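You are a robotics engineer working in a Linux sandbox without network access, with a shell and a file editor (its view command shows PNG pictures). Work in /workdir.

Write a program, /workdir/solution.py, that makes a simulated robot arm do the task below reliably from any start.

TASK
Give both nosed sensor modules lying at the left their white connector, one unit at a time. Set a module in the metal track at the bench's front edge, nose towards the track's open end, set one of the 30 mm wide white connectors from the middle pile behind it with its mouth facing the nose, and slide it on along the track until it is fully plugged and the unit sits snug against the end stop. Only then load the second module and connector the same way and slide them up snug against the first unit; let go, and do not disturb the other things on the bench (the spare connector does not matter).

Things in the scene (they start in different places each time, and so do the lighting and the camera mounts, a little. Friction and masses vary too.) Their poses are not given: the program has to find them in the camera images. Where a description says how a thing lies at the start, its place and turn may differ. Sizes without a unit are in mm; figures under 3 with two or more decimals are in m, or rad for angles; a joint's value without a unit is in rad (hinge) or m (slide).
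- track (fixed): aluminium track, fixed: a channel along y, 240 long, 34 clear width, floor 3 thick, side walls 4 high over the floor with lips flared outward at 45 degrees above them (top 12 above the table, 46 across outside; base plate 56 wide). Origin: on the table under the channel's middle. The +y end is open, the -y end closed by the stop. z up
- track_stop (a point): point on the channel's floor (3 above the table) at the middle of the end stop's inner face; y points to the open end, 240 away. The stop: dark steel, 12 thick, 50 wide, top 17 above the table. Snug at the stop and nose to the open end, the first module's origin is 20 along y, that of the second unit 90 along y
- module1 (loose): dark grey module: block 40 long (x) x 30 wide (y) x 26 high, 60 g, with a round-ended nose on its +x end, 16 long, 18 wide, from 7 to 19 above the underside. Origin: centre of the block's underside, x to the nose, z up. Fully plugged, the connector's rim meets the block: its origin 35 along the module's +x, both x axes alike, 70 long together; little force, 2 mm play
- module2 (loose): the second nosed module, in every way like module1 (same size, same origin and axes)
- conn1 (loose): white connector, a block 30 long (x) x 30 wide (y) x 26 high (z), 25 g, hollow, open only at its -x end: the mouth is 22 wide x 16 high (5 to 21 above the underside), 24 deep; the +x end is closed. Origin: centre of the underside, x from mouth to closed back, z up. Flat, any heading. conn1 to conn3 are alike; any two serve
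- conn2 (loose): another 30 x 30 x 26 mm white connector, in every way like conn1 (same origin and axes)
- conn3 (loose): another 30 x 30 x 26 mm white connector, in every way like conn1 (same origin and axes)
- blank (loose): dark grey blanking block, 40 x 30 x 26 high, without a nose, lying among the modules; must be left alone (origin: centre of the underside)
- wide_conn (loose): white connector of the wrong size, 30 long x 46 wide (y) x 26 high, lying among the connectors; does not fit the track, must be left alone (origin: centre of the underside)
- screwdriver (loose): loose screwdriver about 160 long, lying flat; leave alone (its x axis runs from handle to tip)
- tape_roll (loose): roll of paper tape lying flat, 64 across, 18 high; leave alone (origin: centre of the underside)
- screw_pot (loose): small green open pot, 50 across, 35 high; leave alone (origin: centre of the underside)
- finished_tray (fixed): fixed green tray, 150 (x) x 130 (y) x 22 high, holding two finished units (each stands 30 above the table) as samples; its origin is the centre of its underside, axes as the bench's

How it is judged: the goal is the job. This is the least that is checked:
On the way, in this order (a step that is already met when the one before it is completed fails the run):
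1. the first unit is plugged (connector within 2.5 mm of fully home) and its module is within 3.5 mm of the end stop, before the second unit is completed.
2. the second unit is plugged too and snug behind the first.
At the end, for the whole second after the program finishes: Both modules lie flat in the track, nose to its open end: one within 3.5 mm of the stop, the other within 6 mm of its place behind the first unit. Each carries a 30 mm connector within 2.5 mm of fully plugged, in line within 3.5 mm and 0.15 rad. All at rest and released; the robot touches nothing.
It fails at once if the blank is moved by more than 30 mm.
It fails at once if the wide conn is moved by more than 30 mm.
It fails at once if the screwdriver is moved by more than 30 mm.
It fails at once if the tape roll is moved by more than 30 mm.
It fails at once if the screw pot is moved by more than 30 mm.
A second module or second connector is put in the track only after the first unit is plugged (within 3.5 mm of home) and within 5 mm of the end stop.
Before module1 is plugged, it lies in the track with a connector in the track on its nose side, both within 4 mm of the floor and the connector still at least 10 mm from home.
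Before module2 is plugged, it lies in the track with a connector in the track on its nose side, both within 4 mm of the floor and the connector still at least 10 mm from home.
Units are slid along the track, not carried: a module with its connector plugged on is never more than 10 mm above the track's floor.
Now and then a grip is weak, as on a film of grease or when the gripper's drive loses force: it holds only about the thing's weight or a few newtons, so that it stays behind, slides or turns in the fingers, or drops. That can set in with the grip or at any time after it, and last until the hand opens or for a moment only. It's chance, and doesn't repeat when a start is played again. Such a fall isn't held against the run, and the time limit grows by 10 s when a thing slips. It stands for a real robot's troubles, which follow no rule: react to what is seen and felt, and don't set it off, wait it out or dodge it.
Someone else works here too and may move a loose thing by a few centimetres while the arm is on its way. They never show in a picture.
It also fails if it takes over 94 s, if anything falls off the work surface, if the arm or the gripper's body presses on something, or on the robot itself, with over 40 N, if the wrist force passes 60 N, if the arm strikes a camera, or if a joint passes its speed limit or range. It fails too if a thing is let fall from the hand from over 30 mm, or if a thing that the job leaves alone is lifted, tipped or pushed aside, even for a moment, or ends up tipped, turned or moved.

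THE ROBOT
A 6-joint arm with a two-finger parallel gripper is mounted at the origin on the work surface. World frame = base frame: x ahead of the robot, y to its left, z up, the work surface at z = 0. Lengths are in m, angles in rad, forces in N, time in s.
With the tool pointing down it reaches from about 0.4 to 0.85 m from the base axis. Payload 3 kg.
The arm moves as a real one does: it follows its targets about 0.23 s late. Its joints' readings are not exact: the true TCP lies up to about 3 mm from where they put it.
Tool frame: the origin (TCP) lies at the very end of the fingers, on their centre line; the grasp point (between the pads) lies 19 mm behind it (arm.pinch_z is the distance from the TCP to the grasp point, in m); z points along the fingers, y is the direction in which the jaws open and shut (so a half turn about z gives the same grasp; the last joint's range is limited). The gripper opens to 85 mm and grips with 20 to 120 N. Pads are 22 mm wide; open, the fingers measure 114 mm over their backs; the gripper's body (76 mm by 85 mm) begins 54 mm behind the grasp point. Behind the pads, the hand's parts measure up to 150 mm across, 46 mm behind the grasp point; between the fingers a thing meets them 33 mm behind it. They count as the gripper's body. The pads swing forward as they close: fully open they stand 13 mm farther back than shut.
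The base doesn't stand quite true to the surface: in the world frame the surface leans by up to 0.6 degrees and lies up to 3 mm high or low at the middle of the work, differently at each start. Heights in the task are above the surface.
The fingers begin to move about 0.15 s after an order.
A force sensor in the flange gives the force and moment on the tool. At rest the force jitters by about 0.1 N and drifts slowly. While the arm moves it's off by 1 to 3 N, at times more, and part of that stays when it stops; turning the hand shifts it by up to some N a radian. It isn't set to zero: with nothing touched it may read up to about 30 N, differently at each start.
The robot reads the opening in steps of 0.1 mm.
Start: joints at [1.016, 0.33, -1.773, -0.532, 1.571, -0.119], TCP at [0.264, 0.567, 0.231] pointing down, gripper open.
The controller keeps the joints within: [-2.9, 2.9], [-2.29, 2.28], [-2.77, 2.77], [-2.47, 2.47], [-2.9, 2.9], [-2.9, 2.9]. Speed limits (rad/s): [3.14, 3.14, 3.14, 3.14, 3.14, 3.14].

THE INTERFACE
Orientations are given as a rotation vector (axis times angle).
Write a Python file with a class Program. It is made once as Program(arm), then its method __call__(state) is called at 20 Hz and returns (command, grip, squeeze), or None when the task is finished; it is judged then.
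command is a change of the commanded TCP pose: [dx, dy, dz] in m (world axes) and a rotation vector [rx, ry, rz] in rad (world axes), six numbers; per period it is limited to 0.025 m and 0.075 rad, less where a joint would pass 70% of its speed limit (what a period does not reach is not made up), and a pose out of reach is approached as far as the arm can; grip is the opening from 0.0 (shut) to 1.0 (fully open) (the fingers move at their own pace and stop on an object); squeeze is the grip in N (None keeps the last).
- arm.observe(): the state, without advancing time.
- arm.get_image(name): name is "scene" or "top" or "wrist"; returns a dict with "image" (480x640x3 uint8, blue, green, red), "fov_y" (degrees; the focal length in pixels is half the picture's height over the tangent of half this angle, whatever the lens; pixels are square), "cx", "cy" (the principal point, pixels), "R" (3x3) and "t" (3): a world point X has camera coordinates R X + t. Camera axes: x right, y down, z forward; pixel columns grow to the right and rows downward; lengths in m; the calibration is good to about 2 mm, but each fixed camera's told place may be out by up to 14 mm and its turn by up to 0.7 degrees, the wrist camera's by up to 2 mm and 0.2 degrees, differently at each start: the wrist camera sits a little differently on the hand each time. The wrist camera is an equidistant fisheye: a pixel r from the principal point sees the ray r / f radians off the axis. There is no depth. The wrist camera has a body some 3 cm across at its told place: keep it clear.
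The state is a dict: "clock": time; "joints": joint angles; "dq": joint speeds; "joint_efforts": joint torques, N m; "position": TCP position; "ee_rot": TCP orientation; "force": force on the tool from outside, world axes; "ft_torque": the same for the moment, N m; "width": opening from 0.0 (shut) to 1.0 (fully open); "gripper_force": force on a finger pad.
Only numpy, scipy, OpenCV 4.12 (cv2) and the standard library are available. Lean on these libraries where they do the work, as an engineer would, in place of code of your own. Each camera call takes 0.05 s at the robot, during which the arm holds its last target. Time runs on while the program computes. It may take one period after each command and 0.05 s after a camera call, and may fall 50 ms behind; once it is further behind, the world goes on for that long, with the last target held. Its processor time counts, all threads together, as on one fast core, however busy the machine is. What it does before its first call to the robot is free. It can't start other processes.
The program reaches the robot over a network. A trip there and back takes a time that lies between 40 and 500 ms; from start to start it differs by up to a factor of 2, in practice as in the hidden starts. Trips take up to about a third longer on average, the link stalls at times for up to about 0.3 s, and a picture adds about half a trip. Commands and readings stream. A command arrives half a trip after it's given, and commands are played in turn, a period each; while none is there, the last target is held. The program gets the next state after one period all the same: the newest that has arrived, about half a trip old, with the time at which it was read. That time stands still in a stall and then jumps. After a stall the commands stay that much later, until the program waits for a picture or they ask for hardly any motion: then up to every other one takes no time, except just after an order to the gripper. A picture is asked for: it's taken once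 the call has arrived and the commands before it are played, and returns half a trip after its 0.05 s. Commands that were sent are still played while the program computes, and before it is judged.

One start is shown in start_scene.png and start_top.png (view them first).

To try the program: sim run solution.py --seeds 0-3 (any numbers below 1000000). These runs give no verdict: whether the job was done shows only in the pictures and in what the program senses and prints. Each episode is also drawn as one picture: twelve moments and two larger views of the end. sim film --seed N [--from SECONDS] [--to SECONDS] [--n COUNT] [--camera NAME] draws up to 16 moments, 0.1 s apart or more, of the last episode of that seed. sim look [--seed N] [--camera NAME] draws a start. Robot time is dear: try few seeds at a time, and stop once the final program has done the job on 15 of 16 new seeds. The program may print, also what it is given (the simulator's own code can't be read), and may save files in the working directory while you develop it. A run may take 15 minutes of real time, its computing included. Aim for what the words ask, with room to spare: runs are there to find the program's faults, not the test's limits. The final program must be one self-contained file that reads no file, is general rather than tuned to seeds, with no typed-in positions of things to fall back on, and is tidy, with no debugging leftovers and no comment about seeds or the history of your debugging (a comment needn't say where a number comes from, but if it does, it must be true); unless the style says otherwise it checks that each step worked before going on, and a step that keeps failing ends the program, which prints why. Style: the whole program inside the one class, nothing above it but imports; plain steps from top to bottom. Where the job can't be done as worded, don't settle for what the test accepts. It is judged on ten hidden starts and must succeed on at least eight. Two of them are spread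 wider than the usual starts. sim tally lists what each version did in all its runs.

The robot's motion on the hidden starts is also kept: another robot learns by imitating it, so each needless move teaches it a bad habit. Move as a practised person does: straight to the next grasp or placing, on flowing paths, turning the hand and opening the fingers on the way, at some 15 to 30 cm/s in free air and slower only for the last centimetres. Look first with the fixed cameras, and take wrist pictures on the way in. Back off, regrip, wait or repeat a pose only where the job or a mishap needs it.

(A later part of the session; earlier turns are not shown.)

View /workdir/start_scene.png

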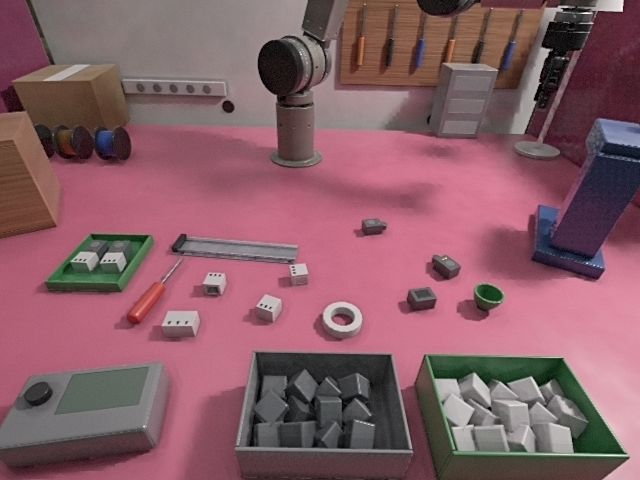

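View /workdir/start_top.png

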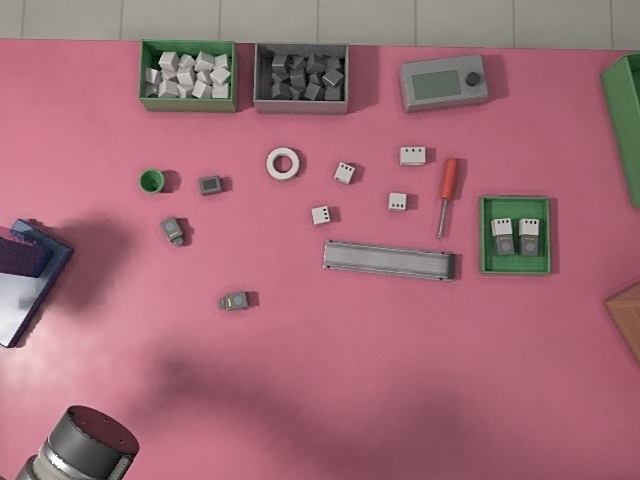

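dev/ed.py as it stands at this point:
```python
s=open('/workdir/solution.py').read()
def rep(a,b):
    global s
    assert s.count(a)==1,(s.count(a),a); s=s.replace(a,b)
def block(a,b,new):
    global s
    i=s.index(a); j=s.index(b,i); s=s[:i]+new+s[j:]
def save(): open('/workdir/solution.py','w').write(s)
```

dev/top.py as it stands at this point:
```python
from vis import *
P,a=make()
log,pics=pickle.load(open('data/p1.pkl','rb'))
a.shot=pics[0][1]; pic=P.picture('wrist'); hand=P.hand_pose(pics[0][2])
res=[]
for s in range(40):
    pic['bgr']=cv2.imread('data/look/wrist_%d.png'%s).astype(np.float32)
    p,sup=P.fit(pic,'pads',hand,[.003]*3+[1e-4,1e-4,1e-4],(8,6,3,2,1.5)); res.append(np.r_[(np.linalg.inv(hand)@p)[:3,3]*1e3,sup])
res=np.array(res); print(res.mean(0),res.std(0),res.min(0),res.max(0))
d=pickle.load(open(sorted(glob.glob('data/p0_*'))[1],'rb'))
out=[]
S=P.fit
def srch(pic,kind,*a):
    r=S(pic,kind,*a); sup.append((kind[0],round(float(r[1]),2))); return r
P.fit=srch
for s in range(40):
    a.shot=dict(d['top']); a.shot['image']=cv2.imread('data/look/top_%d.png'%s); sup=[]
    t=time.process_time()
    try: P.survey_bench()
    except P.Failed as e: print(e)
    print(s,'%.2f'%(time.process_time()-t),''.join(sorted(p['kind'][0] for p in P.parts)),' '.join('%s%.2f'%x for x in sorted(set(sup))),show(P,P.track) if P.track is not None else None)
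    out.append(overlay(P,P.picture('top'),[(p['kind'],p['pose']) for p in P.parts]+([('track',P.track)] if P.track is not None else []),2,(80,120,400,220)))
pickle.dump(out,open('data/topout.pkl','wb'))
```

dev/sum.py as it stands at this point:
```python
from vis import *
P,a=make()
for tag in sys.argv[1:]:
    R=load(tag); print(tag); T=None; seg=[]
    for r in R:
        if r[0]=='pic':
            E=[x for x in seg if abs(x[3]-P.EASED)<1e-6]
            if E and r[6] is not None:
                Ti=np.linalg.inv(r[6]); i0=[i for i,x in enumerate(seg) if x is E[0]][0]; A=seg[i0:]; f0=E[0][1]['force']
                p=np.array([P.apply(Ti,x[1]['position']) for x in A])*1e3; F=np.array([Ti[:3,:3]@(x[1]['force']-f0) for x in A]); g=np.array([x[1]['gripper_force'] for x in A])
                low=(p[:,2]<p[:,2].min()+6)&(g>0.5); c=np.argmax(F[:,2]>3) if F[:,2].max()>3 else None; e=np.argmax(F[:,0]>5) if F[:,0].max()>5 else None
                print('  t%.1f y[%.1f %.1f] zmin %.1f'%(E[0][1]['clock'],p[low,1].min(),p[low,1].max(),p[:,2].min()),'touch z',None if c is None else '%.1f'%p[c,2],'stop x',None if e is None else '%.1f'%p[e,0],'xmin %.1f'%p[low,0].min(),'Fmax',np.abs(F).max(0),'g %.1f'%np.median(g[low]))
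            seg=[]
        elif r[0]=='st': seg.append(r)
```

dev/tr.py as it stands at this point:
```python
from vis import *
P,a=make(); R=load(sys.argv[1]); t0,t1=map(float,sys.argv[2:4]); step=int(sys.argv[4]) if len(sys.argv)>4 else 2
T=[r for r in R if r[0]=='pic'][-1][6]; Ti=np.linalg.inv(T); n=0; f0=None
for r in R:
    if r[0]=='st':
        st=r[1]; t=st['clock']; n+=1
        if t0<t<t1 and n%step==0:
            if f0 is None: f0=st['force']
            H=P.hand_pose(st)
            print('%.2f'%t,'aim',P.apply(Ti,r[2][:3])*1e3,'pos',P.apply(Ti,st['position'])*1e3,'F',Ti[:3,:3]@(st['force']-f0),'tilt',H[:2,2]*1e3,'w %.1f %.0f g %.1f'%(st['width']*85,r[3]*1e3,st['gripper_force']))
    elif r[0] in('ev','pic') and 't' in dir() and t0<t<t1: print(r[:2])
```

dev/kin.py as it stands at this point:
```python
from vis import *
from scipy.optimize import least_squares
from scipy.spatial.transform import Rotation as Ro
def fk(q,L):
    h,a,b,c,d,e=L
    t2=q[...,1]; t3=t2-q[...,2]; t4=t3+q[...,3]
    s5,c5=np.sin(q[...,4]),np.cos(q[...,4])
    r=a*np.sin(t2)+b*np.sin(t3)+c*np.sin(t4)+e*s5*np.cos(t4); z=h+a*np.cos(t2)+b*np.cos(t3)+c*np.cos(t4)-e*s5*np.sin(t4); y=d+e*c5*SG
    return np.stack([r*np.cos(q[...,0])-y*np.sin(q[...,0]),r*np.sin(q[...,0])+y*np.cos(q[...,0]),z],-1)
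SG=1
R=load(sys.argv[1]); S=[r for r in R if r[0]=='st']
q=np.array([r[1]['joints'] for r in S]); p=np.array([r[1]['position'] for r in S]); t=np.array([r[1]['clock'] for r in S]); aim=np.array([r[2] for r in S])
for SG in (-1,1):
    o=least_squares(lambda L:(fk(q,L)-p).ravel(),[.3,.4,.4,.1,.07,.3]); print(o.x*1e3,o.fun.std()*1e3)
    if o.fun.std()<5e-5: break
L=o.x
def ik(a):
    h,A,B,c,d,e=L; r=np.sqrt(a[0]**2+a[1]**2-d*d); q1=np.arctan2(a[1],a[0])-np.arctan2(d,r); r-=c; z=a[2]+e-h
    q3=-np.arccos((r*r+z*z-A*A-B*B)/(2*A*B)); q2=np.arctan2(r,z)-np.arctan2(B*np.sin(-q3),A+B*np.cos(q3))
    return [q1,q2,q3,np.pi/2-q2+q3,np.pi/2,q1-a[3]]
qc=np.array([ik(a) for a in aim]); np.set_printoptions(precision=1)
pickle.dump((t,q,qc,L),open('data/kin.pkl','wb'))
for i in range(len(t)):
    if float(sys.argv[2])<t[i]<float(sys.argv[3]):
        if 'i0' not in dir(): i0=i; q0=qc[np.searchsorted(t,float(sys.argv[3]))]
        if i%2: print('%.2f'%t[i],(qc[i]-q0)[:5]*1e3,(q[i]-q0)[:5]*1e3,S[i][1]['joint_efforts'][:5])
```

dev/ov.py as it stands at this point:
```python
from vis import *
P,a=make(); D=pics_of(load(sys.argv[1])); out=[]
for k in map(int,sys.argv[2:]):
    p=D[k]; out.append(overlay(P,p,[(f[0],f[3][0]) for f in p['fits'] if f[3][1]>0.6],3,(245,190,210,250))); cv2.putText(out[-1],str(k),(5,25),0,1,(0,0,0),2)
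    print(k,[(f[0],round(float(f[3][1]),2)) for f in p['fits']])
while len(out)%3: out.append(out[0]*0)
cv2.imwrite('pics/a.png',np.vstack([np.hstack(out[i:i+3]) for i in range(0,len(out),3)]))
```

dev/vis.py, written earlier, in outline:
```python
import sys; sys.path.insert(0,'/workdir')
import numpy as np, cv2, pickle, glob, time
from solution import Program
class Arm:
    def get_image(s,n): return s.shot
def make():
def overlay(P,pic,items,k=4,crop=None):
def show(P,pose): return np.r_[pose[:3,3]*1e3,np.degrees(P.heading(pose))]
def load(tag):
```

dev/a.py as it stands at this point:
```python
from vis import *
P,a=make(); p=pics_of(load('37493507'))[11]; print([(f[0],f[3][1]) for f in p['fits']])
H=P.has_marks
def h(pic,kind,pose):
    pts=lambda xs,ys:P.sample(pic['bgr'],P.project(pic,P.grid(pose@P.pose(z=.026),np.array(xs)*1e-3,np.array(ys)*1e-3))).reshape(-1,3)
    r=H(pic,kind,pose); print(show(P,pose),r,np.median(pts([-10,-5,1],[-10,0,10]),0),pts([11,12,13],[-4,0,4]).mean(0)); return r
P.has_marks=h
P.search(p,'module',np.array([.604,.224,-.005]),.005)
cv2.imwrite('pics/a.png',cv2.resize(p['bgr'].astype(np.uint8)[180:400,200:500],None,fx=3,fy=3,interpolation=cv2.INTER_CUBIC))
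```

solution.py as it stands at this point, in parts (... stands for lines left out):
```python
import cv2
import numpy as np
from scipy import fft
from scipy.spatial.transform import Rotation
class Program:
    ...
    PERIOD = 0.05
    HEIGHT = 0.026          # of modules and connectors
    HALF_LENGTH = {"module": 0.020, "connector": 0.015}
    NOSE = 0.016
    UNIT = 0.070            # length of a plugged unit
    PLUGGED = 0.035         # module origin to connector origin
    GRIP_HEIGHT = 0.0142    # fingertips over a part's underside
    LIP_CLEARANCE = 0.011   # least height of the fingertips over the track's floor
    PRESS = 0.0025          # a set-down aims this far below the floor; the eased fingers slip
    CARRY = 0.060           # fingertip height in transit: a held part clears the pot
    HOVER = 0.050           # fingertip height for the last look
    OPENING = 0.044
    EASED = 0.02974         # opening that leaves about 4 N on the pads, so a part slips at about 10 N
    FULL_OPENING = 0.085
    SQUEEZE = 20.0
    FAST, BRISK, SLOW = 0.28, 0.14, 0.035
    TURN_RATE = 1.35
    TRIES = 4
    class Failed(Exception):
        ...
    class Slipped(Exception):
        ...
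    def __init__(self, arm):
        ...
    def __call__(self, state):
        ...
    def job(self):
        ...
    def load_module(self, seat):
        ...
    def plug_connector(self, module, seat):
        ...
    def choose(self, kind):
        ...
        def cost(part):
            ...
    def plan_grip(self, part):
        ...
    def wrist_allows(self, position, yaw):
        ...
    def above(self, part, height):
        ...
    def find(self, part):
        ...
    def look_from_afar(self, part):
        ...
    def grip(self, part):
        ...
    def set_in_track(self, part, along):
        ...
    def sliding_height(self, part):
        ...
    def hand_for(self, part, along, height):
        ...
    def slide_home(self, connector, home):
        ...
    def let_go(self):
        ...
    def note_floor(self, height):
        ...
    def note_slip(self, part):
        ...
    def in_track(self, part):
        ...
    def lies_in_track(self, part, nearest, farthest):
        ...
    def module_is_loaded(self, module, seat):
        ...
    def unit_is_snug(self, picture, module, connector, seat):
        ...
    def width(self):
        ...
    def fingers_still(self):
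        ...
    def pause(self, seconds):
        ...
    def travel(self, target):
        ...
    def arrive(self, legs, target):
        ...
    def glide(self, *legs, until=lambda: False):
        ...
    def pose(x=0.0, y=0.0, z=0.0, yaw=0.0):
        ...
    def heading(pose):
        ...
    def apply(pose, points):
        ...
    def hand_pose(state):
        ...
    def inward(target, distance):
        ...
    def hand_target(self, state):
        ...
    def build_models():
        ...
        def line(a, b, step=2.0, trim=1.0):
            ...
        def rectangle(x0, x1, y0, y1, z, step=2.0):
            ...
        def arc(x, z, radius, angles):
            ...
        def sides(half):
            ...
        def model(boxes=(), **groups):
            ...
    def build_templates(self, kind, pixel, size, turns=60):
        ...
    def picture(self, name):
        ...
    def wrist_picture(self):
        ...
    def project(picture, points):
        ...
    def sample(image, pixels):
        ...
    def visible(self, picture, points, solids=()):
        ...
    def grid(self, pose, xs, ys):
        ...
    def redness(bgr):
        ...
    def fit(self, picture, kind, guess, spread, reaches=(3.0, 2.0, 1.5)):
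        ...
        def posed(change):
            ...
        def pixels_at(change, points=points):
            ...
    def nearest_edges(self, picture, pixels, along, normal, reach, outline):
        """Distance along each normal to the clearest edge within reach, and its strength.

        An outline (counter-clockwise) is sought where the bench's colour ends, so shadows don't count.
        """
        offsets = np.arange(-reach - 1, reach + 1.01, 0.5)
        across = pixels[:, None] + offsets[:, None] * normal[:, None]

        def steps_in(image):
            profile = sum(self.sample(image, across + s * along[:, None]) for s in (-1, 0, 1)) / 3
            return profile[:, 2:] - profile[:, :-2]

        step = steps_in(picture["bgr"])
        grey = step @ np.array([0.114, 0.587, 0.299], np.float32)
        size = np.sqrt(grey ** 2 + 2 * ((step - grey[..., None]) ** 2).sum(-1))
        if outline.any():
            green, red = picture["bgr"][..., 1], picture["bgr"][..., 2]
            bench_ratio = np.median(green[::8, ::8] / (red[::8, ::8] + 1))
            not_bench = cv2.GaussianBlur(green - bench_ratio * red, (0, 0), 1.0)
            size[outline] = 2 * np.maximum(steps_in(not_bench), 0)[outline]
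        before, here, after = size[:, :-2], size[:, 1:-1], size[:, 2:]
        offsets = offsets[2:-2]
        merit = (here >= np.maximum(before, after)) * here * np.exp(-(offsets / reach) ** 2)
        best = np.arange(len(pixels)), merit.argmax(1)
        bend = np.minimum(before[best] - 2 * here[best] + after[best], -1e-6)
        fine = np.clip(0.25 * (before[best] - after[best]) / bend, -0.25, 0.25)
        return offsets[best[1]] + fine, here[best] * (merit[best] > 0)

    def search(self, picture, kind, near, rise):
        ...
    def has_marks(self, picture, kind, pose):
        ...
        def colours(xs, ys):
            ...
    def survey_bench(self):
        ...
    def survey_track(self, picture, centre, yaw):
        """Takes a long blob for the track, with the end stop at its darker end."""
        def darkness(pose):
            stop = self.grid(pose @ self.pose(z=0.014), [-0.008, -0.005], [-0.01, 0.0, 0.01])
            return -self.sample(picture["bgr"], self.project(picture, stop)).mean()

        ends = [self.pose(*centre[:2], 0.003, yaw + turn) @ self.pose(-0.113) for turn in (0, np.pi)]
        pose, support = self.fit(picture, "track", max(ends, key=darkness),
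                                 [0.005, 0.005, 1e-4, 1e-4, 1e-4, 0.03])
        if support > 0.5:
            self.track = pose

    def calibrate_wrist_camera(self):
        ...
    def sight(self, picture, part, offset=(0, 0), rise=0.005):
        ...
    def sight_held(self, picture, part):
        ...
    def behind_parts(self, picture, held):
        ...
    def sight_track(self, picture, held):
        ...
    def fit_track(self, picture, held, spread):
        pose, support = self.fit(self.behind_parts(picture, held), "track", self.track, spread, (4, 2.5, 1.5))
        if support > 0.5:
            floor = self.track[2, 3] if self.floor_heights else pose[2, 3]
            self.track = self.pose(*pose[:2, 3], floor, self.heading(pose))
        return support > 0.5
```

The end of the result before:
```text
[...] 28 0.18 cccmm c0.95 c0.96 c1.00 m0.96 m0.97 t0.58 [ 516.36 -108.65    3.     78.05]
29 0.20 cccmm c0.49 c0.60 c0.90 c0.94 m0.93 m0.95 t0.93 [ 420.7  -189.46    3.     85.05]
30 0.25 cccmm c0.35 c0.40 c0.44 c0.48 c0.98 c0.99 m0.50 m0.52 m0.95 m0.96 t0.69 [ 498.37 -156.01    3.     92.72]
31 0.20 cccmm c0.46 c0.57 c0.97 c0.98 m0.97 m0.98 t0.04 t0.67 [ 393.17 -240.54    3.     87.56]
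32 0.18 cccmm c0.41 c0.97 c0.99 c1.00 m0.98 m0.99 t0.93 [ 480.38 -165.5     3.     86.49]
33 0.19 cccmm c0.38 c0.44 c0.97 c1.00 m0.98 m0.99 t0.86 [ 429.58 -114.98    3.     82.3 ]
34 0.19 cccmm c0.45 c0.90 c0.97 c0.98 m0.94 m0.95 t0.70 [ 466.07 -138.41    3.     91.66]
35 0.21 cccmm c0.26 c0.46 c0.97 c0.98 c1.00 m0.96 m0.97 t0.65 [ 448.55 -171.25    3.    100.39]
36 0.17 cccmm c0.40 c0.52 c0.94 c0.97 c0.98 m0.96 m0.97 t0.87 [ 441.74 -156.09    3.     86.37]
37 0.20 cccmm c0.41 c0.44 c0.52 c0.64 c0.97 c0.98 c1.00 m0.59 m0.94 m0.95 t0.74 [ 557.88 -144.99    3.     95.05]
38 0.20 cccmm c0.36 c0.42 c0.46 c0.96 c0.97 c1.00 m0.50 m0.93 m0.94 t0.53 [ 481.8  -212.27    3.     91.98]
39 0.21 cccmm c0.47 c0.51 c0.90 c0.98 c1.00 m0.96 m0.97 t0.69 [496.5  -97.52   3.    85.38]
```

```bash
cd /workdir/dev; python3 - <<'E'
from ed import *
rep("        if outline.any():","        if outline.any() and picture[\"name\"] == \"wrist\":")
rep("""        if support > 0.5:
            self.track = pose
""","""        if support > 0.4:
            self.track = pose
""")
save()
E
cd ..; python3 dev/top.py | grep -o ' t0.[0-9]*\|not to be' | sort | tr '\n' ' '; python3 dev/mk.py; sim run dev/run.py --seeds 6-13 > data/out.txt;  grep -v '#\|pads' data/out.txt; grep False data/out.txt; python3 dev/sum.py $(awk '/TAG/{print $2}' data/out.txt)
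```

```text
 t0.13  t0.66  t0.68  t0.69  t0.70  t0.71  t0.75  t0.76  t0.77  t0.77  t0.78  t0.78  t0.80  t0.80  t0.80  t0.82  t0.84  t0.85  t0.85  t0.85  t0.86  t0.86  t0.87  t0.88  t0.88  t0.89  t0.89  t0.90  t0.90  t0.91  t0.92  t0.92  t0.93  t0.93  t0.93  t0.94  t0.94  t0.96  t0.97  t0.98  t0.98 seed 6: ran (37.76 s, 0.26 s of it while the program computed)
  peaks (forces smoothed over 0.04 s; joint_speed as a share of its limit): {'wrist_N': 12.75, 'joint_speed': 0.41}
  printed:
    TAG 37346652
    Both units are plugged and snug.
seed 7: ran (34.96 s, 0.16 s of it while the program computed)
  peaks (forces smoothed over 0.04 s; joint_speed as a share of its limit): {'wrist_N': 11.44, 'joint_speed': 0.47}
  printed:
    TAG 22221274
    Both units are plugged and snug.
seed 8: ran (37.03 s, 0.14 s of it while the program computed)
  peaks (forces smoothed over 0.04 s; joint_speed as a share of its limit): {'wrist_N': 11.17, 'joint_speed': 0.47}; upsets: ['module1 was moved 16 mm at 2.3 s']
  printed:
    TAG 03084516
    Both units are plugged and snug.
seed 9: ran (35.43 s, 0.15 s of it while the program computed)
  peaks (forces smoothed over 0.04 s; joint_speed as a share of its limit): {'wrist_N': 13.19, 'joint_speed': 0.37}; upsets: ['module1 was moved 22 mm at 1.8 s']
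  printed:
    TAG 39404824
    Both units are plugged and snug.
seed 10: ran (43.83 s, 0.34 s of it while the program computed)
  peaks (forces smoothed over 0.04 s; joint_speed as a share of its limit): {'wrist_N': 52.11, 'joint_speed': 0.52}
  printed:
    TAG 28790055
    The unit is not plugged and snug yet; taking the connector again.
    The unit is not plugged and snug yet; taking the connector again.
    Both units are plugged and snug.
seed 11: ran (37.67 s, 0.23 s of it while the program computed)
  peaks (forces smoothed over 0.04 s; joint_speed as a share of its limit): {'wrist_N': 8.02, 'joint_speed': 0.45}
  printed:
    TAG 61176969
    Both units are plugged and snug.
seed 12: ran (35.18 s, 0.07 s of it while the program computed)
  peaks (forces smoothed over 0.04 s; joint_speed as a share of its limit): {'wrist_N': 8.67, 'joint_speed': 0.41}
  printed:
    TAG 38241161
    Both units are plugged and snug.
seed 13: ran (36.72 s, 0.38 s of it while the program computed)
  peaks (forces smoothed over 0.04 s; joint_speed as a share of its limit): {'wrist_N': 11.64, 'joint_speed': 0.47}; upsets: ['module1 was moved 32 mm at 1.7 s']
  printed:
    TAG 24696868
    Both units are plugged and snug.
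seed 6 drawn, picture: /workdir/pics/film_22_6.png
seed 7 drawn, picture: /workdir/pics/film_22_7.png
seed 8 drawn, picture: /workdir/pics/film_22_8.png
seed 9 drawn, picture: /workdir/pics/film_22_9.png
seed 10 drawn, picture: /workdir/pics/film_22_10.png
seed 11 drawn, picture: /workdir/pics/film_22_11.png
seed 12 drawn, picture: /workdir/pics/film_22_12.png
seed 13 drawn, picture: /workdir/pics/film_22_13.png
8 run
    11.46 #8 connector False [607.48  95.23  -3.63 128.06] moved 0.0 trk [ 305.92 -107.8    -4.67   48.86]
37346652
  t8.4 y[-0.9 -0.1] zmin 13.2 touch z 15.5 stop x None xmin 27.0 Fmax [ 1.48  3.19 12.28] g 4.6
  t15.4 y[-1.2 0.5] zmin 13.6 touch z 15.7 stop x 54.8 xmin 53.8 Fmax [ 9.18  3.91 12.36] g 4.9
  t25.3 y[0.0 0.5] zmin 12.8 touch z None stop x None xmin 97.1 Fmax [0.74 0.73 2.07] g 3.7
  t33.0 y[-0.9 0.8] zmin 13.8 touch z 16.3 stop x 124.7 xmin 123.4 Fmax [11.83  3.52 13.07] g 5.8
22221274
  t8.1 y[-0.2 1.0] zmin 12.5 touch z 13.9 stop x None xmin 27.5 Fmax [1.45 1.66 8.18] g 3.8
  t14.5 y[-1.8 0.7] zmin 13.4 touch z 14.8 stop x 54.9 xmin 53.5 Fmax [7.29 2.15 8.57] g 3.9
  t23.6 y[-0.6 -0.0] zmin 13.0 touch z 14.5 stop x None xmin 97.2 Fmax [0.91 2.2  8.36] g 3.9
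  t30.2 y[-2.3 0.9] zmin 13.6 touch z 15.3 stop x 123.8 xmin 122.7 Fmax [ 7.12 11.04  7.29] g 4.4
03084516
  t8.3 y[-0.6 0.1] zmin 12.5 touch z 14.6 stop x None xmin 26.9 Fmax [ 1.83  1.99 10.85] g 4.3
  t15.3 y[-1.2 0.7] zmin 11.5 touch z 13.0 stop x 54.4 xmin 53.3 Fmax [9.62 3.45 7.88] g 4.7
  t24.8 y[0.6 1.2] zmin 14.6 touch z 16.0 stop x None xmin 97.0 Fmax [1.22 2.29 7.69] g 3.4
  t32.3 y[-0.5 1.0] zmin 13.4 touch z 14.6 stop x 124.6 xmin 124.3 Fmax [7.94 1.51 6.99] g 6.0
39404824
  t7.8 y[-0.2 0.1] zmin 12.5 touch z 13.4 stop x None xmin 25.9 Fmax [1.69 1.29 6.64] g 4.2
  t14.7 y[-1.5 0.5] zmin 12.5 touch z 14.6 stop x 55.5 xmin 53.9 Fmax [10.49  3.3  12.45] g 5.5
  t24.1 y[-0.1 0.7] zmin 13.3 touch z 13.9 stop x None xmin 96.5 Fmax [1.59 1.11 3.47] g 3.6
  t30.8 y[-1.7 0.6] zmin 14.3 touch z 18.7 stop x 124.3 xmin 123.8 Fmax [ 8.29  3.76 10.48] g 4.9
28790055
  t8.3 y[-0.8 -0.0] zmin 12.8 touch z 15.0 stop x None xmin 27.0 Fmax [ 0.99  3.76 14.99] g 4.7
  t15.8 y[-0.8 1.0] zmin 14.0 touch z 16.1 stop x 54.5 xmin 54.3 Fmax [10.82  3.55 13.65] g 5.5
  t24.7 y[-0.3 0.9] zmin 13.3 touch z 15.8 stop x None xmin 96.1 Fmax [ 1.23  4.76 12.1 ] g 4.5
  t32.7 y[-2.9 0.3] zmin 14.8 touch z 15.7 stop x 149.1 xmin 133.0 Fmax [10.37 28.71 24.16] g 5.6
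  t36.8 y[-3.0 -2.4] zmin 14.3 touch z 15.4 stop x 132.5 xmin 132.4 Fmax [10.49 36.12 30.46] g 22.4
  t40.1 y[-2.9 -2.3] zmin 14.1 touch z 15.7 stop x 132.0 xmin 126.4 Fmax [13.56 26.21 18.64] g 12.7
61176969
  t8.3 y[-0.4 0.2] zmin 13.5 touch z 15.6 stop x None xmin 27.4 Fmax [1.28 2.38 9.42] g 4.1
  t17.1 y[-0.4 0.6] zmin 11.8 touch z 13.1 stop x 56.0 xmin 54.5 Fmax [7.76 2.79 6.89] g 4.1
  t25.9 y[0.2 0.7] zmin 13.2 touch z None stop x None xmin 97.2 Fmax [1.38 2.02 1.61] g 3.8
  t32.8 y[-2.8 1.3] zmin 14.5 touch z None stop x 122.9 xmin 122.0 Fmax [7.21 1.74 1.54] g 3.6
38241161
  t8.1 y[-0.4 0.2] zmin 14.0 touch z 16.0 stop x None xmin 27.4 Fmax [ 1.24  2.14 10.1 ] g 3.5
  t14.4 y[-0.5 0.9] zmin 12.1 touch z 13.4 stop x 54.7 xmin 53.5 Fmax [8.16 1.6  4.39] g 4.0
  t24.0 y[0.2 0.3] zmin 12.3 touch z 13.1 stop x None xmin 96.8 Fmax [0.93 1.04 4.58] g 4.0
  t30.2 y[-1.0 1.0] zmin 14.1 touch z 15.0 stop x 125.2 xmin 123.9 Fmax [7.2  1.99 9.83] g 3.9
24696868
  t8.1 y[-0.8 -0.1] zmin 14.2 touch z 16.5 stop x None xmin 26.6 Fmax [ 1.21  3.27 10.48] g 4.2
  t14.9 y[-0.8 0.7] zmin 12.4 touch z 15.1 stop x 54.6 xmin 54.0 Fmax [ 9.45  1.81 11.73] g 5.4
  t24.6 y[-0.5 0.5] zmin 12.5 touch z 13.6 stop x None xmin 97.3 Fmax [ 1.33  1.83 10.59] g 3.7
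  t31.7 y[-2.0 0.9] zmin 13.7 touch z 15.6 stop x 124.4 xmin 123.9 Fmax [11.56  3.46 11.57] g 5.4
```

```bash
cd /workdir; sed -n '/^seed 10: ran/,/^seed 11/p' data/out.txt | tail -16; python3 dev/tr.py 28790055 32.4 37.8 2;python3 dev/kin.py 28790055 32.0 34.9; python3 dev/ov.py 28790055 8 16 17
```

View /workdir/pics/a.png

```text
    26.10 #13 module True [437.77 -49.65   4.52  82.16] moved 0.3 trk [96.91 -0.32  0.76  0.17]
    27.62 #14 connector True [ 622.61   99.08    1.04 -108.13] moved 1.6 trk [ 269.94 -162.62   -2.97  169.88]
    32.04 #15 held [-0.38  0.   15.56] -> [-0.49  0.2  15.91] slope -0.000 sup 0.93 lead
    32.04 #15 track [ 424.12 -145.95    3.43   81.97] 0.98
    34.94 #16 connector True [444.81 -14.55   4.02  81.98] moved 8.3 trk [133.01  -2.14   0.     0.01]
    34.94 #16 module True [437.77 -50.59   4.52  81.38] moved 0.9 trk [96.34 -0.19  0.51 -0.59]
    The unit is not plugged and snug yet; taking the connector again.
    35.52 #17 connector True [444.74 -14.73   4.14  82.04] moved 0.2 trk [132.82  -2.09   0.13   0.07]
    38.14 #18 connector True [444.72 -15.03   4.02  82.28] moved 7.8 trk [132.52  -2.11   0.     0.31]
    38.14 #18 module True [437.79 -50.57   4.52  81.29] moved 0.0 trk [96.36 -0.21  0.51 -0.68]
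    The unit is not plugged and snug yet; taking the connector again.
    38.75 #19 connector True [444.71 -15.3    4.48  82.18] moved 0.3 trk [132.25  -2.14   0.46   0.21]
    41.91 #20 connector True [443.88 -20.71   4.02  82.37] moved 2.7 trk [126.77  -2.07  -0.     0.4 ]
    41.91 #20 module True [437.48 -55.29   4.52  82.6 ] moved 4.7 trk [91.64 -0.56  0.51  0.63]
    Both units are plugged and snug.
seed 11: ran (37.67 s, 0.23 s of it while the program computed)
32.44 aim [157.4    2.54  48.65] pos [161.76   2.34  54.14] F [0. 0. 0.] tilt [-2.18  1.78] w 29.3 0 g 20.4
32.54 aim [157.4    1.5   40.61] pos [160.29   2.66  54.33] F [-0.03 -0.11  0.2 ] tilt [-0.98  1.33] w 29.3 0 g 20.4
32.64 aim [157.41   0.48  32.27] pos [159.     1.44  55.48] F [ 0.49 -0.75  0.9 ] tilt [ 4.77 -0.89] w 29.3 0 g 20.4
32.68 aim [157.41  -0.09  26.11] pos [158.7    1.02  54.81] F [ 0.34 -0.46  1.09] tilt [ 6.18 -1.22] w 29.3 30 g 20.4
32.83 aim [157.41  -0.2   22.09] pos [158.02   1.66  45.88] F [ 0.47 -1.4   0.56] tilt [ 2.07 -1.03] w 29.3 30 g 20.4
32.94 aim [157.41  -0.2   18.59] pos [157.84   2.74  37.86] F [-0.69 -1.33  0.7 ] tilt [-2.38 -0.4 ] w 29.3 30 g 20.4
33.03 aim [157.41  -0.2   15.46] pos [157.79   3.12  32.58] F [ 0.19 -0.44 -0.61] tilt [-4.57 -0.09] w 29.3 30 g 20.4
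33.13 aim [157.41  -0.2   13.75] pos [157.74   1.71  28.03] F [-0.22  0.4   0.16] tilt [-3.04 -0.31] w 29.3 30 g 20.4
33.24 aim [157.41  -0.2   13.41] pos [157.72   0.76  23.62] F [0.2  0.01 0.44] tilt [-1.98 -0.45] w 29.7 30 g 4.3
('ev', 'slide')
33.33 aim [156.97  -0.19  13.41] pos [157.71   0.31  20.31] F [0.52 0.02 0.67] tilt [-1.38 -0.54] w 29.7 30 g 4.0
33.43 aim [154.72  -0.13  13.41] pos [157.57   0.02  17.38] F [-0.16 -0.23  0.34] tilt [-1.07 -1.22] w 29.7 30 g 4.0
33.53 aim [150.67  -0.04  13.41] pos [157.46  -0.32  15.71] F [ 1.   -0.61  4.35] tilt [-0.24 -1.82] w 29.7 30 g 4.1
33.64 aim [146.17   0.07  13.41] pos [157.21  -0.8   15.22] F [ 2.68 -0.4  11.89] tilt [ 1.6  -2.03] w 29.8 30 g 5.4
33.74 aim [141.67   0.17  13.41] pos [155.7   -1.29  15.14] F [ 2.74 -0.05 12.78] tilt [ 2.87 -2.2 ] w 29.8 30 g 5.6
33.84 aim [137.17   0.27  13.41] pos [152.79  -1.94  15.16] F [ 1.75 -0.88  8.76] tilt [ 3.85 -2.42] w 29.8 30 g 5.4
33.94 aim [132.71   0.38  13.41] pos [149.09  -2.58  15.14] F [ 5.83  9.31 11.26] tilt [ 4.49 -2.4 ] w 29.8 30 g 6.7
34.04 aim [130.65   0.42  13.41] pos [145.46  -2.86  15.1 ] F [10.71 28.25 25.25] tilt [ 4.56 -2.27] w 29.8 30 g 14.4
('ev', 'letgo')
34.13 aim [130.65   0.42  13.41] pos [141.57  -2.83  15.11] F [ 9.33 26.01 22.79] tilt [ 4.67 -2.38] w 29.8 44 g 13.5
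34.24 aim [130.65   0.42  13.41] pos [136.87  -2.79  15.11] F [ 8.27 24.79 21.  ] tilt [ 4.74 -2.48] w 29.8 44 g 12.7
34.34 aim [130.65   0.42  13.67] pos [133.89  -2.76  15.1 ] F [ 8.84 23.2  20.02] tilt [ 4.76 -2.55] w 29.8 44 g 12.3
34.44 aim [130.65   0.42  17.42] pos [132.    -3.1   15.27] F [-0.69 -1.8   1.  ] tilt [ 5.61 -3.08] w 35.7 44 g 0.0
34.54 aim [130.65   0.42  27.67] pos [131.    -3.28  15.33] F [-0.02 -0.96  0.02] tilt [ 5.94 -3.15] w 44.0 44 g 0.0
34.63 aim [130.65   0.42  40.28] pos [130.69  -2.47  14.99] F [ 0.61 -1.56 -0.17] tilt [ 4.39 -2.82] w 44.0 44 g 0.0
34.73 aim [130.65   0.42  48.02] pos [130.58  -1.5   16.44] F [ 0.03 -1.5  -0.53] tilt [ 3.62 -2.68] w 44.0 44 g 0.0
34.83 aim [130.65   0.42  49.94] pos [130.6   -0.67  21.75] F [-0.78 -1.28 -1.11] tilt [ 0.7  -2.06] w 44.0 44 g 0.0
('pic', 16)
34.94 aim [130.73   0.33  50.  ] pos [130.57  -1.05  32.69] F [ 0.06 -1.    0.1 ] tilt [ 1.43 -2.22] w 44.0 44 g 0.0
35.27 aim [131.53  -0.54  50.  ] pos [130.62  -0.3   48.81] F [-0.09 -1.01 -0.15] tilt [ 0.39 -2.  ] w 44.0 44 g 0.0
35.38 aim [132.63  -1.72  50.  ] pos [130.64  -0.09  49.91] F [ 0.38 -0.25  0.1 ] tilt [ 0.09 -1.94] w 44.0 44 g 0.0
35.48 aim [133.01  -2.14  50.  ] pos [130.65   0.11  50.09] F [-0.1  -0.16  0.32] tilt [-0.72 -1.77] w 44.0 44 g 0.0
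('pic', 17)
('ev', 'grip')
35.75 aim [132.99  -2.13  48.61] pos [130.71   1.14  48.98] F [ 0.   -0.77 -0.13] tilt [-6.18 -0.65] w 44.0 44 g 0.0
35.85 aim [132.92  -2.12  42.16] pos [130.65  -0.41  49.64] F [-0.99 -0.76  0.12] tilt [-3.83 -1.12] w 44.0 44 g 0.0
35.94 aim [132.84  -2.1   32.61] pos [131.36  -1.25  50.08] F [-0.43 -0.17  0.41] tilt [-2.2  -1.46] w 44.0 44 g 0.0
36.05 aim [132.82  -2.09  24.61] pos [132.12  -1.32  48.65] F [-0.22 -0.72  0.84] tilt [-3.18 -1.27] w 44.0 44 g 0.0
36.14 aim [132.82  -2.09  18.36] pos [132.46  -2.19  44.46] F [-0.15 -0.35  1.69] tilt [-0.41 -1.83] w 44.0 44 g 0.0
36.23 aim [132.82  -2.09  14.98] pos [132.59  -2.19  37.72] F [-0.54 -0.4   0.8 ] tilt [-0.94 -1.74] w 44.0 44 g 0.0
36.35 aim [132.82  -2.09  14.33] pos [132.61  -2.15  29.13] F [-0.2  -0.72  0.41] tilt [-1.38 -1.64] w 44.0 44 g 0.0
36.45 aim [132.82  -2.09  14.33] pos [132.61  -2.19  23.06] F [-1.21 -0.67 -0.11] tilt [-1.16 -1.68] w 44.0 44 g 0.0
36.55 aim [132.82  -2.09  14.33] pos [132.61  -2.27  18.93] F [ 0.42 -0.51  0.76] tilt [-0.78 -1.76] w 44.0 0 g 0.0
36.63 aim [132.82  -2.09  14.33] pos [132.6   -2.23  16.94] F [-0.19 -0.8   0.81] tilt [-0.83 -1.75] w 44.0 0 g 0.0
36.74 aim [132.82  -2.09  14.33] pos [132.61  -2.25  15.74] F [-0.12 -1.23  0.99] tilt [-0.67 -1.78] w 41.6 0 g 0.0
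('ev', 'slide')
36.84 aim [132.75  -2.05  14.31] pos [132.6   -2.39  15.41] F [-0.31  3.72  7.75] tilt [-0.08 -1.91] w 29.3 30 g 21.5
36.95 aim [131.74  -1.51  14.01] pos [132.6   -2.48  15.38] F [-0.27 11.39 17.7 ] tilt [ 0.39 -2.02] w 29.3 30 g 22.7
37.05 aim [129.31  -0.31  13.34] pos [132.6   -2.5   15.37] F [-0.28 13.52 20.22] tilt [ 0.54 -2.08] w 29.3 30 g 23.0
37.13 aim [126.95   0.54  12.87] pos [132.61  -2.53  15.35] F [-0.82 17.61 23.33] tilt [ 0.79 -2.13] w 29.3 30 g 23.4
37.25 aim [126.1    0.67  12.8 ] pos [132.6   -2.72  15.3 ] F [ 0.48 35.24 35.47] tilt [ 1.98 -2.39] w 29.3 30 g 25.2
('ev', 'letgo')
37.35 aim [126.1    0.67  12.8 ] pos [132.6   -2.96  15.23] F [ 1.32 39.84 38.21] tilt [ 3.77 -2.71] w 29.8 44 g 20.3
37.45 aim [126.1    0.67  12.8 ] pos [132.47  -2.83  15.25] F [ 8.44 30.67 33.01] tilt [ 5.53 -2.64] w 29.8 44 g 15.8
37.54 aim [126.1    0.67  13.05] pos [132.39  -2.8   15.26] F [10.18 28.44 32.33] tilt [ 6.75 -0.91] w 29.8 44 g 14.7
37.64 aim [126.1    0.67  16.81] pos [131.55  -2.8   14.98] F [ 0.32 -0.41  0.38] tilt [ 6.58 -0.82] w 38.1 44 g 0.0
37.75 aim [126.1    0.67  27.05] pos [130.28  -2.95  14.92] F [ 1.06 -0.74  0.15] tilt [ 6.72 -0.88] w 44.0 44 g 0.0
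[275.52 361.9  314.84 232.02  74.19 226.9 ] 8.264314317204e-14
32.33 [ 60.8 -14.7   2.9  17.6   0. ] [ 73.8 -20.4  14.8  39.2   1.5] [-16.3 -57.2  -6.7 -13.8  -1.1]
32.44 [60.8  7.2  4.3 -3.   0. ] [ 70.  -21.2   9.5  33.    1.5] [-15.8 -56.7  -6.6 -13.3  -1.6]
32.54 [ 60.9  46.7   7.6 -39.1   0. ] [ 66.8 -21.2   6.8  29.1   1.2] [-15.7 -44.1  -6.5 -13.8  -1.7]
32.64 [ 60.9  87.3  11.9 -75.4   0. ] [ 64.6 -20.2   5.8  21.2  -0.2] [-16.    7.7  -7.  -14.   -1.5]
32.68 [  60.9  117.    15.1 -101.9    0. ] [ 64.  -15.3   5.8  14.8  -0.3] [-15.9   7.5  -6.  -14.1  -1.5]
32.83 [  60.9  136.3   16.7 -119.6    0. ] [ 62.6  23.4   5.8 -19.9  -0.7] [-15.5   2.2   4.6 -14.3  -1.5]
32.94 [  60.9  153.1   18.  -135.     0. ] [ 62.2  57.3   5.8 -49.2  -0.7] [-15.6   0.7  17.3 -14.   -1.6]
33.03 [  60.9  168.    19.3 -148.7    0. ] [ 62.1  80.5   6.8 -69.2  -0.7] [-15.7  -0.   22.3 -14.2  -1.7]
33.13 [  60.9  176.2   20.1 -156.1    0. ] [ 62.  104.4  11.1 -90.3  -0.7] [-15.6  -1.2  21.  -13.8  -1.7]
33.24 [  60.9  177.8   20.3 -157.5    0. ] [  62.   126.9   14.7 -110.3   -0.7] [-15.6  -1.7  20.6 -13.8  -1.8]
33.33 [  59.9  177.8   20.  -157.8    0. ] [  62.   143.4   16.8 -125.3   -0.7] [-15.6  -2.7  20.3 -13.7  -1.9]
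33.43 [  54.8  177.9   18.7 -159.2    0. ] [  62.   157.8   18.6 -138.3   -1.4] [-15.6  -4.1  20.  -13.5  -1.5]
33.53 [  45.6  178.1   16.5 -161.7    0. ] [  62.   166.8   19.9 -147.    -1.8] [-16.4  -3.1  18.9 -12.3  -1.4]
33.64 [  35.3  178.3   14.1 -164.3    0. ] [  61.4  171.2   20.3 -152.7   -1.8] [-17.6   0.1  18.3 -10.7  -1.4]
33.74 [  25.   178.5   11.9 -166.7    0. ] [  57.9  173.    20.3 -155.8   -1.8] [-18.1   0.4  14.6 -10.6  -1.3]
33.84 [  14.7  178.8    9.8 -169.     0. ] [  51.4  174.1   20.3 -157.9   -1.8] [-17.4  -1.    8.7 -11.5  -1.3]
33.94 [   4.5  179.     7.8 -171.1    0. ] [  42.9  174.9   20.2 -159.5   -1.6] [-19.1  -2.4   1.7 -13.1  -1.4]
34.04 [  -0.2  179.     7.  -172.     0. ] [  34.6  175.2   19.5 -160.6   -1.5] [-23.8  -1.3  -0.3 -14.7  -1.4]
34.13 [  -0.2  179.     7.  -172.     0. ] [  25.8  175.5   17.7 -162.8   -1.5] [-22.6  -1.8  -1.  -14.6  -1.4]
34.24 [  -0.2  179.     7.  -172.     0. ] [  15.2  175.7   15.7 -165.2   -1.5] [-21.2  -2.2  -1.3 -14.6  -1.3]
34.34 [  -0.2  177.8    6.9 -170.9    0. ] [   8.4  175.9   14.5 -166.6   -1.6] [-20.6  -2.3  -1.6 -14.6  -1.4]
34.44 [  -0.2  159.5    5.2 -154.4    0. ] [   4.4  176.2   14.3 -168.    -1.9] [-15.   -4.   -3.  -13.   -1.4]
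34.54 [  -0.2  109.5    1.7 -107.8    0. ] [   2.1  176.3   14.3 -168.4   -1.9] [-15.4  -6.  -10.9 -13.1  -1.3]
34.63 [ -0.2  47.6  -0.4 -48.    0. ] [   1.3  176.3   12.7 -168.4   -1.9] [-15.6 -40.1 -10.5  -7.8  -1.2]
34.73 [ -0.2   9.7  -0.5 -10.1   0. ] [   0.9  168.7    9.4 -163.3   -1.9] [-15.3 -71.7 -10.5   5.   -1.1]
34.83 [-0.2  0.2 -0.3 -0.6  0. ] [   0.8  139.5    6.5 -134.2   -1.9] [-15.4 -70.2  -9.5   3.6  -1. ]
8 [('connector', 0.98), ('connector', 0.82)]
16 [('connector', 0.9), ('module', 0.8)]
17 [('connector', 0.92)]
```

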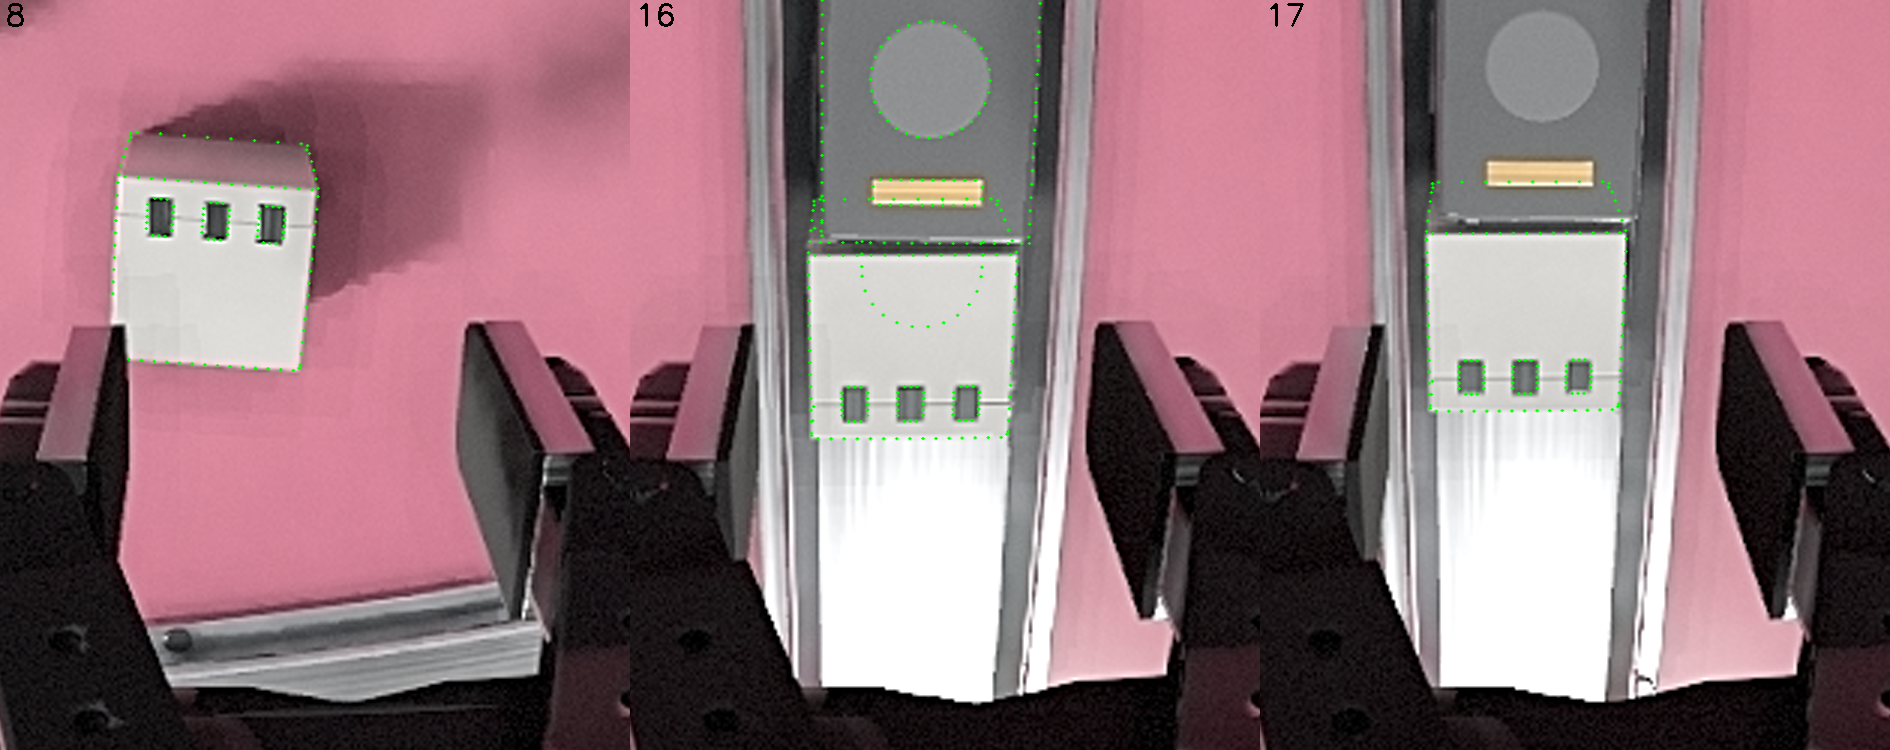

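```bash
cd /workdir; grep -B12 -A3 False data/out.txt; tag=$(grep -B12 False data/out.txt | awk '/TAG/{print $2}'); cat > dev/a.py <<E
from vis import *
P,a=make(); p=pics_of(load('$tag'))[8]; print([(f[0],f[3][1]) for f in p['fits']]); print([(q['kind'],show(P,q['pose'])) for q in p['parts']])
H=P.has_marks
def h(pic,kind,pose):
    pts=lambda xs,ys:P.sample(pic['bgr'],P.project(pic,P.grid(pose@P.pose(z=.026),np.array(xs)*1e-3,np.array(ys)*1e-3))).reshape(-1,3)
    r=H(pic,kind,pose); print(show(P,pose),r,np.median(pts([-10,-5,1],[-10,0,10]),0),[pts(np.arange(6, 13), y + np.arange(-1, 2))[:, 1].min() for y in (-8.4, 0, 8.4)]); return r
P.has_marks=h
P.search(p,'connector',np.array([.607,.095,-.003]),.005)
cv2.imwrite('pics/a.png',cv2.resize(p['bgr'].astype(np.uint8)[180:400,200:500],None,fx=3,fy=3,interpolation=cv2.INTER_CUBIC))
E
python3 dev/a.py
```

View /workdir/pics/a.png

```text
    Both units are plugged and snug.
seed 11: ran (37.67 s, 0.23 s of it while the program computed)
  peaks (forces smoothed over 0.04 s; joint_speed as a share of its limit): {'wrist_N': 8.02, 'joint_speed': 0.45}
  printed:
    TAG 61176969
    0.00 pads [-1.31  0.41  0.6 ] 0.95
    2.38 #3 module True [547.71 303.49  -1.86  64.8 ] moved 17.7 trk [500.22 -25.09  -4.86 -14.54]
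    3.33 #4 module True [547.59 304.16  -3.5   64.77] moved 0.7 trk [500.86 -24.85  -6.5  -14.58]
    6.64 #5 track [ 444.4  -185.07   -0.63   79.18] 0.82
    7.80 #6 held [-0.44  0.   15.4 ] -> [-0.74  0.06 15.42] slope 0.005 sup 0.94 trail
    7.80 #6 track [ 444.22 -185.04   -1.37   79.19] 1.00
    9.76 #7 module True [ 449.73 -158.02    2.71   79.11] moved 0.7 trk [27.58 -0.35  3.35 -0.08]
    11.46 #8 connector False [607.48  95.23  -3.63 128.06] moved 0.0 trk [ 305.92 -107.8    -4.67   48.86]
    12.34 #9 connector True [608.17  95.04  -1.61 128.28] moved 0.7 trk [ 305.85 -108.52   -2.65   49.09]
    13.11 #10 connector True [607.9   95.83  -2.91 128.3 ] moved 0.8 trk [ 306.58 -108.11   -3.94   49.11]
    16.30 #11 held [-0.55  0.   14.6 ] -> [-1.42  0.06 14.49] slope -0.010 sup 0.93 trail
[('connector', np.float64(0.707070707070707)), ('connector', np.float64(0.5404040404040403)), ('connector', np.float64(0.48021108179419525))]
[('module', array([ 449.73, -158.02,    2.71,   79.11])), ('module', array([503.08, 232.63,  -3.63, 148.46])), ('connector', array([607.48,  95.23,  -3.63, 128.06])), ('connector', array([694.36,  41.62,  -3.63, -24.66])), ('connector', array([618.41, -72.22,  -3.63, 174.67]))]
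[608.1  96.1  -3.  126. ] True [188.91 193.91 192.66] [np.float32(34.03125), np.float32(43.649414), np.float32(35.65039)]
[ 648.8  161.    -3.  -144. ] False [60.59 59.56 86.38] [np.float32(65.03516), np.float32(97.44238), np.float32(87.12305)]
[ 637.8  157.7   -3.  -150. ] False [112.83  94.47 160.83] [np.float32(189.875), np.float32(191.13477), np.float32(179.89453)]
[637.8 148.9  -3.    6. ] False [188.2  193.38 195.76] [np.float32(197.0), np.float32(85.60742), np.float32(100.03125)]
[647.7 100.5  -3.  132. ] False [ 86.36  74.92 113.89] [np.float32(113.83594), np.float32(74.30469), np.float32(44.53125)]
[673.   57.6  -3.  -48. ] False [128.49 112.12 164.67] [np.float32(53.75), np.float32(28.59375), np.float32(125.19531)]
```

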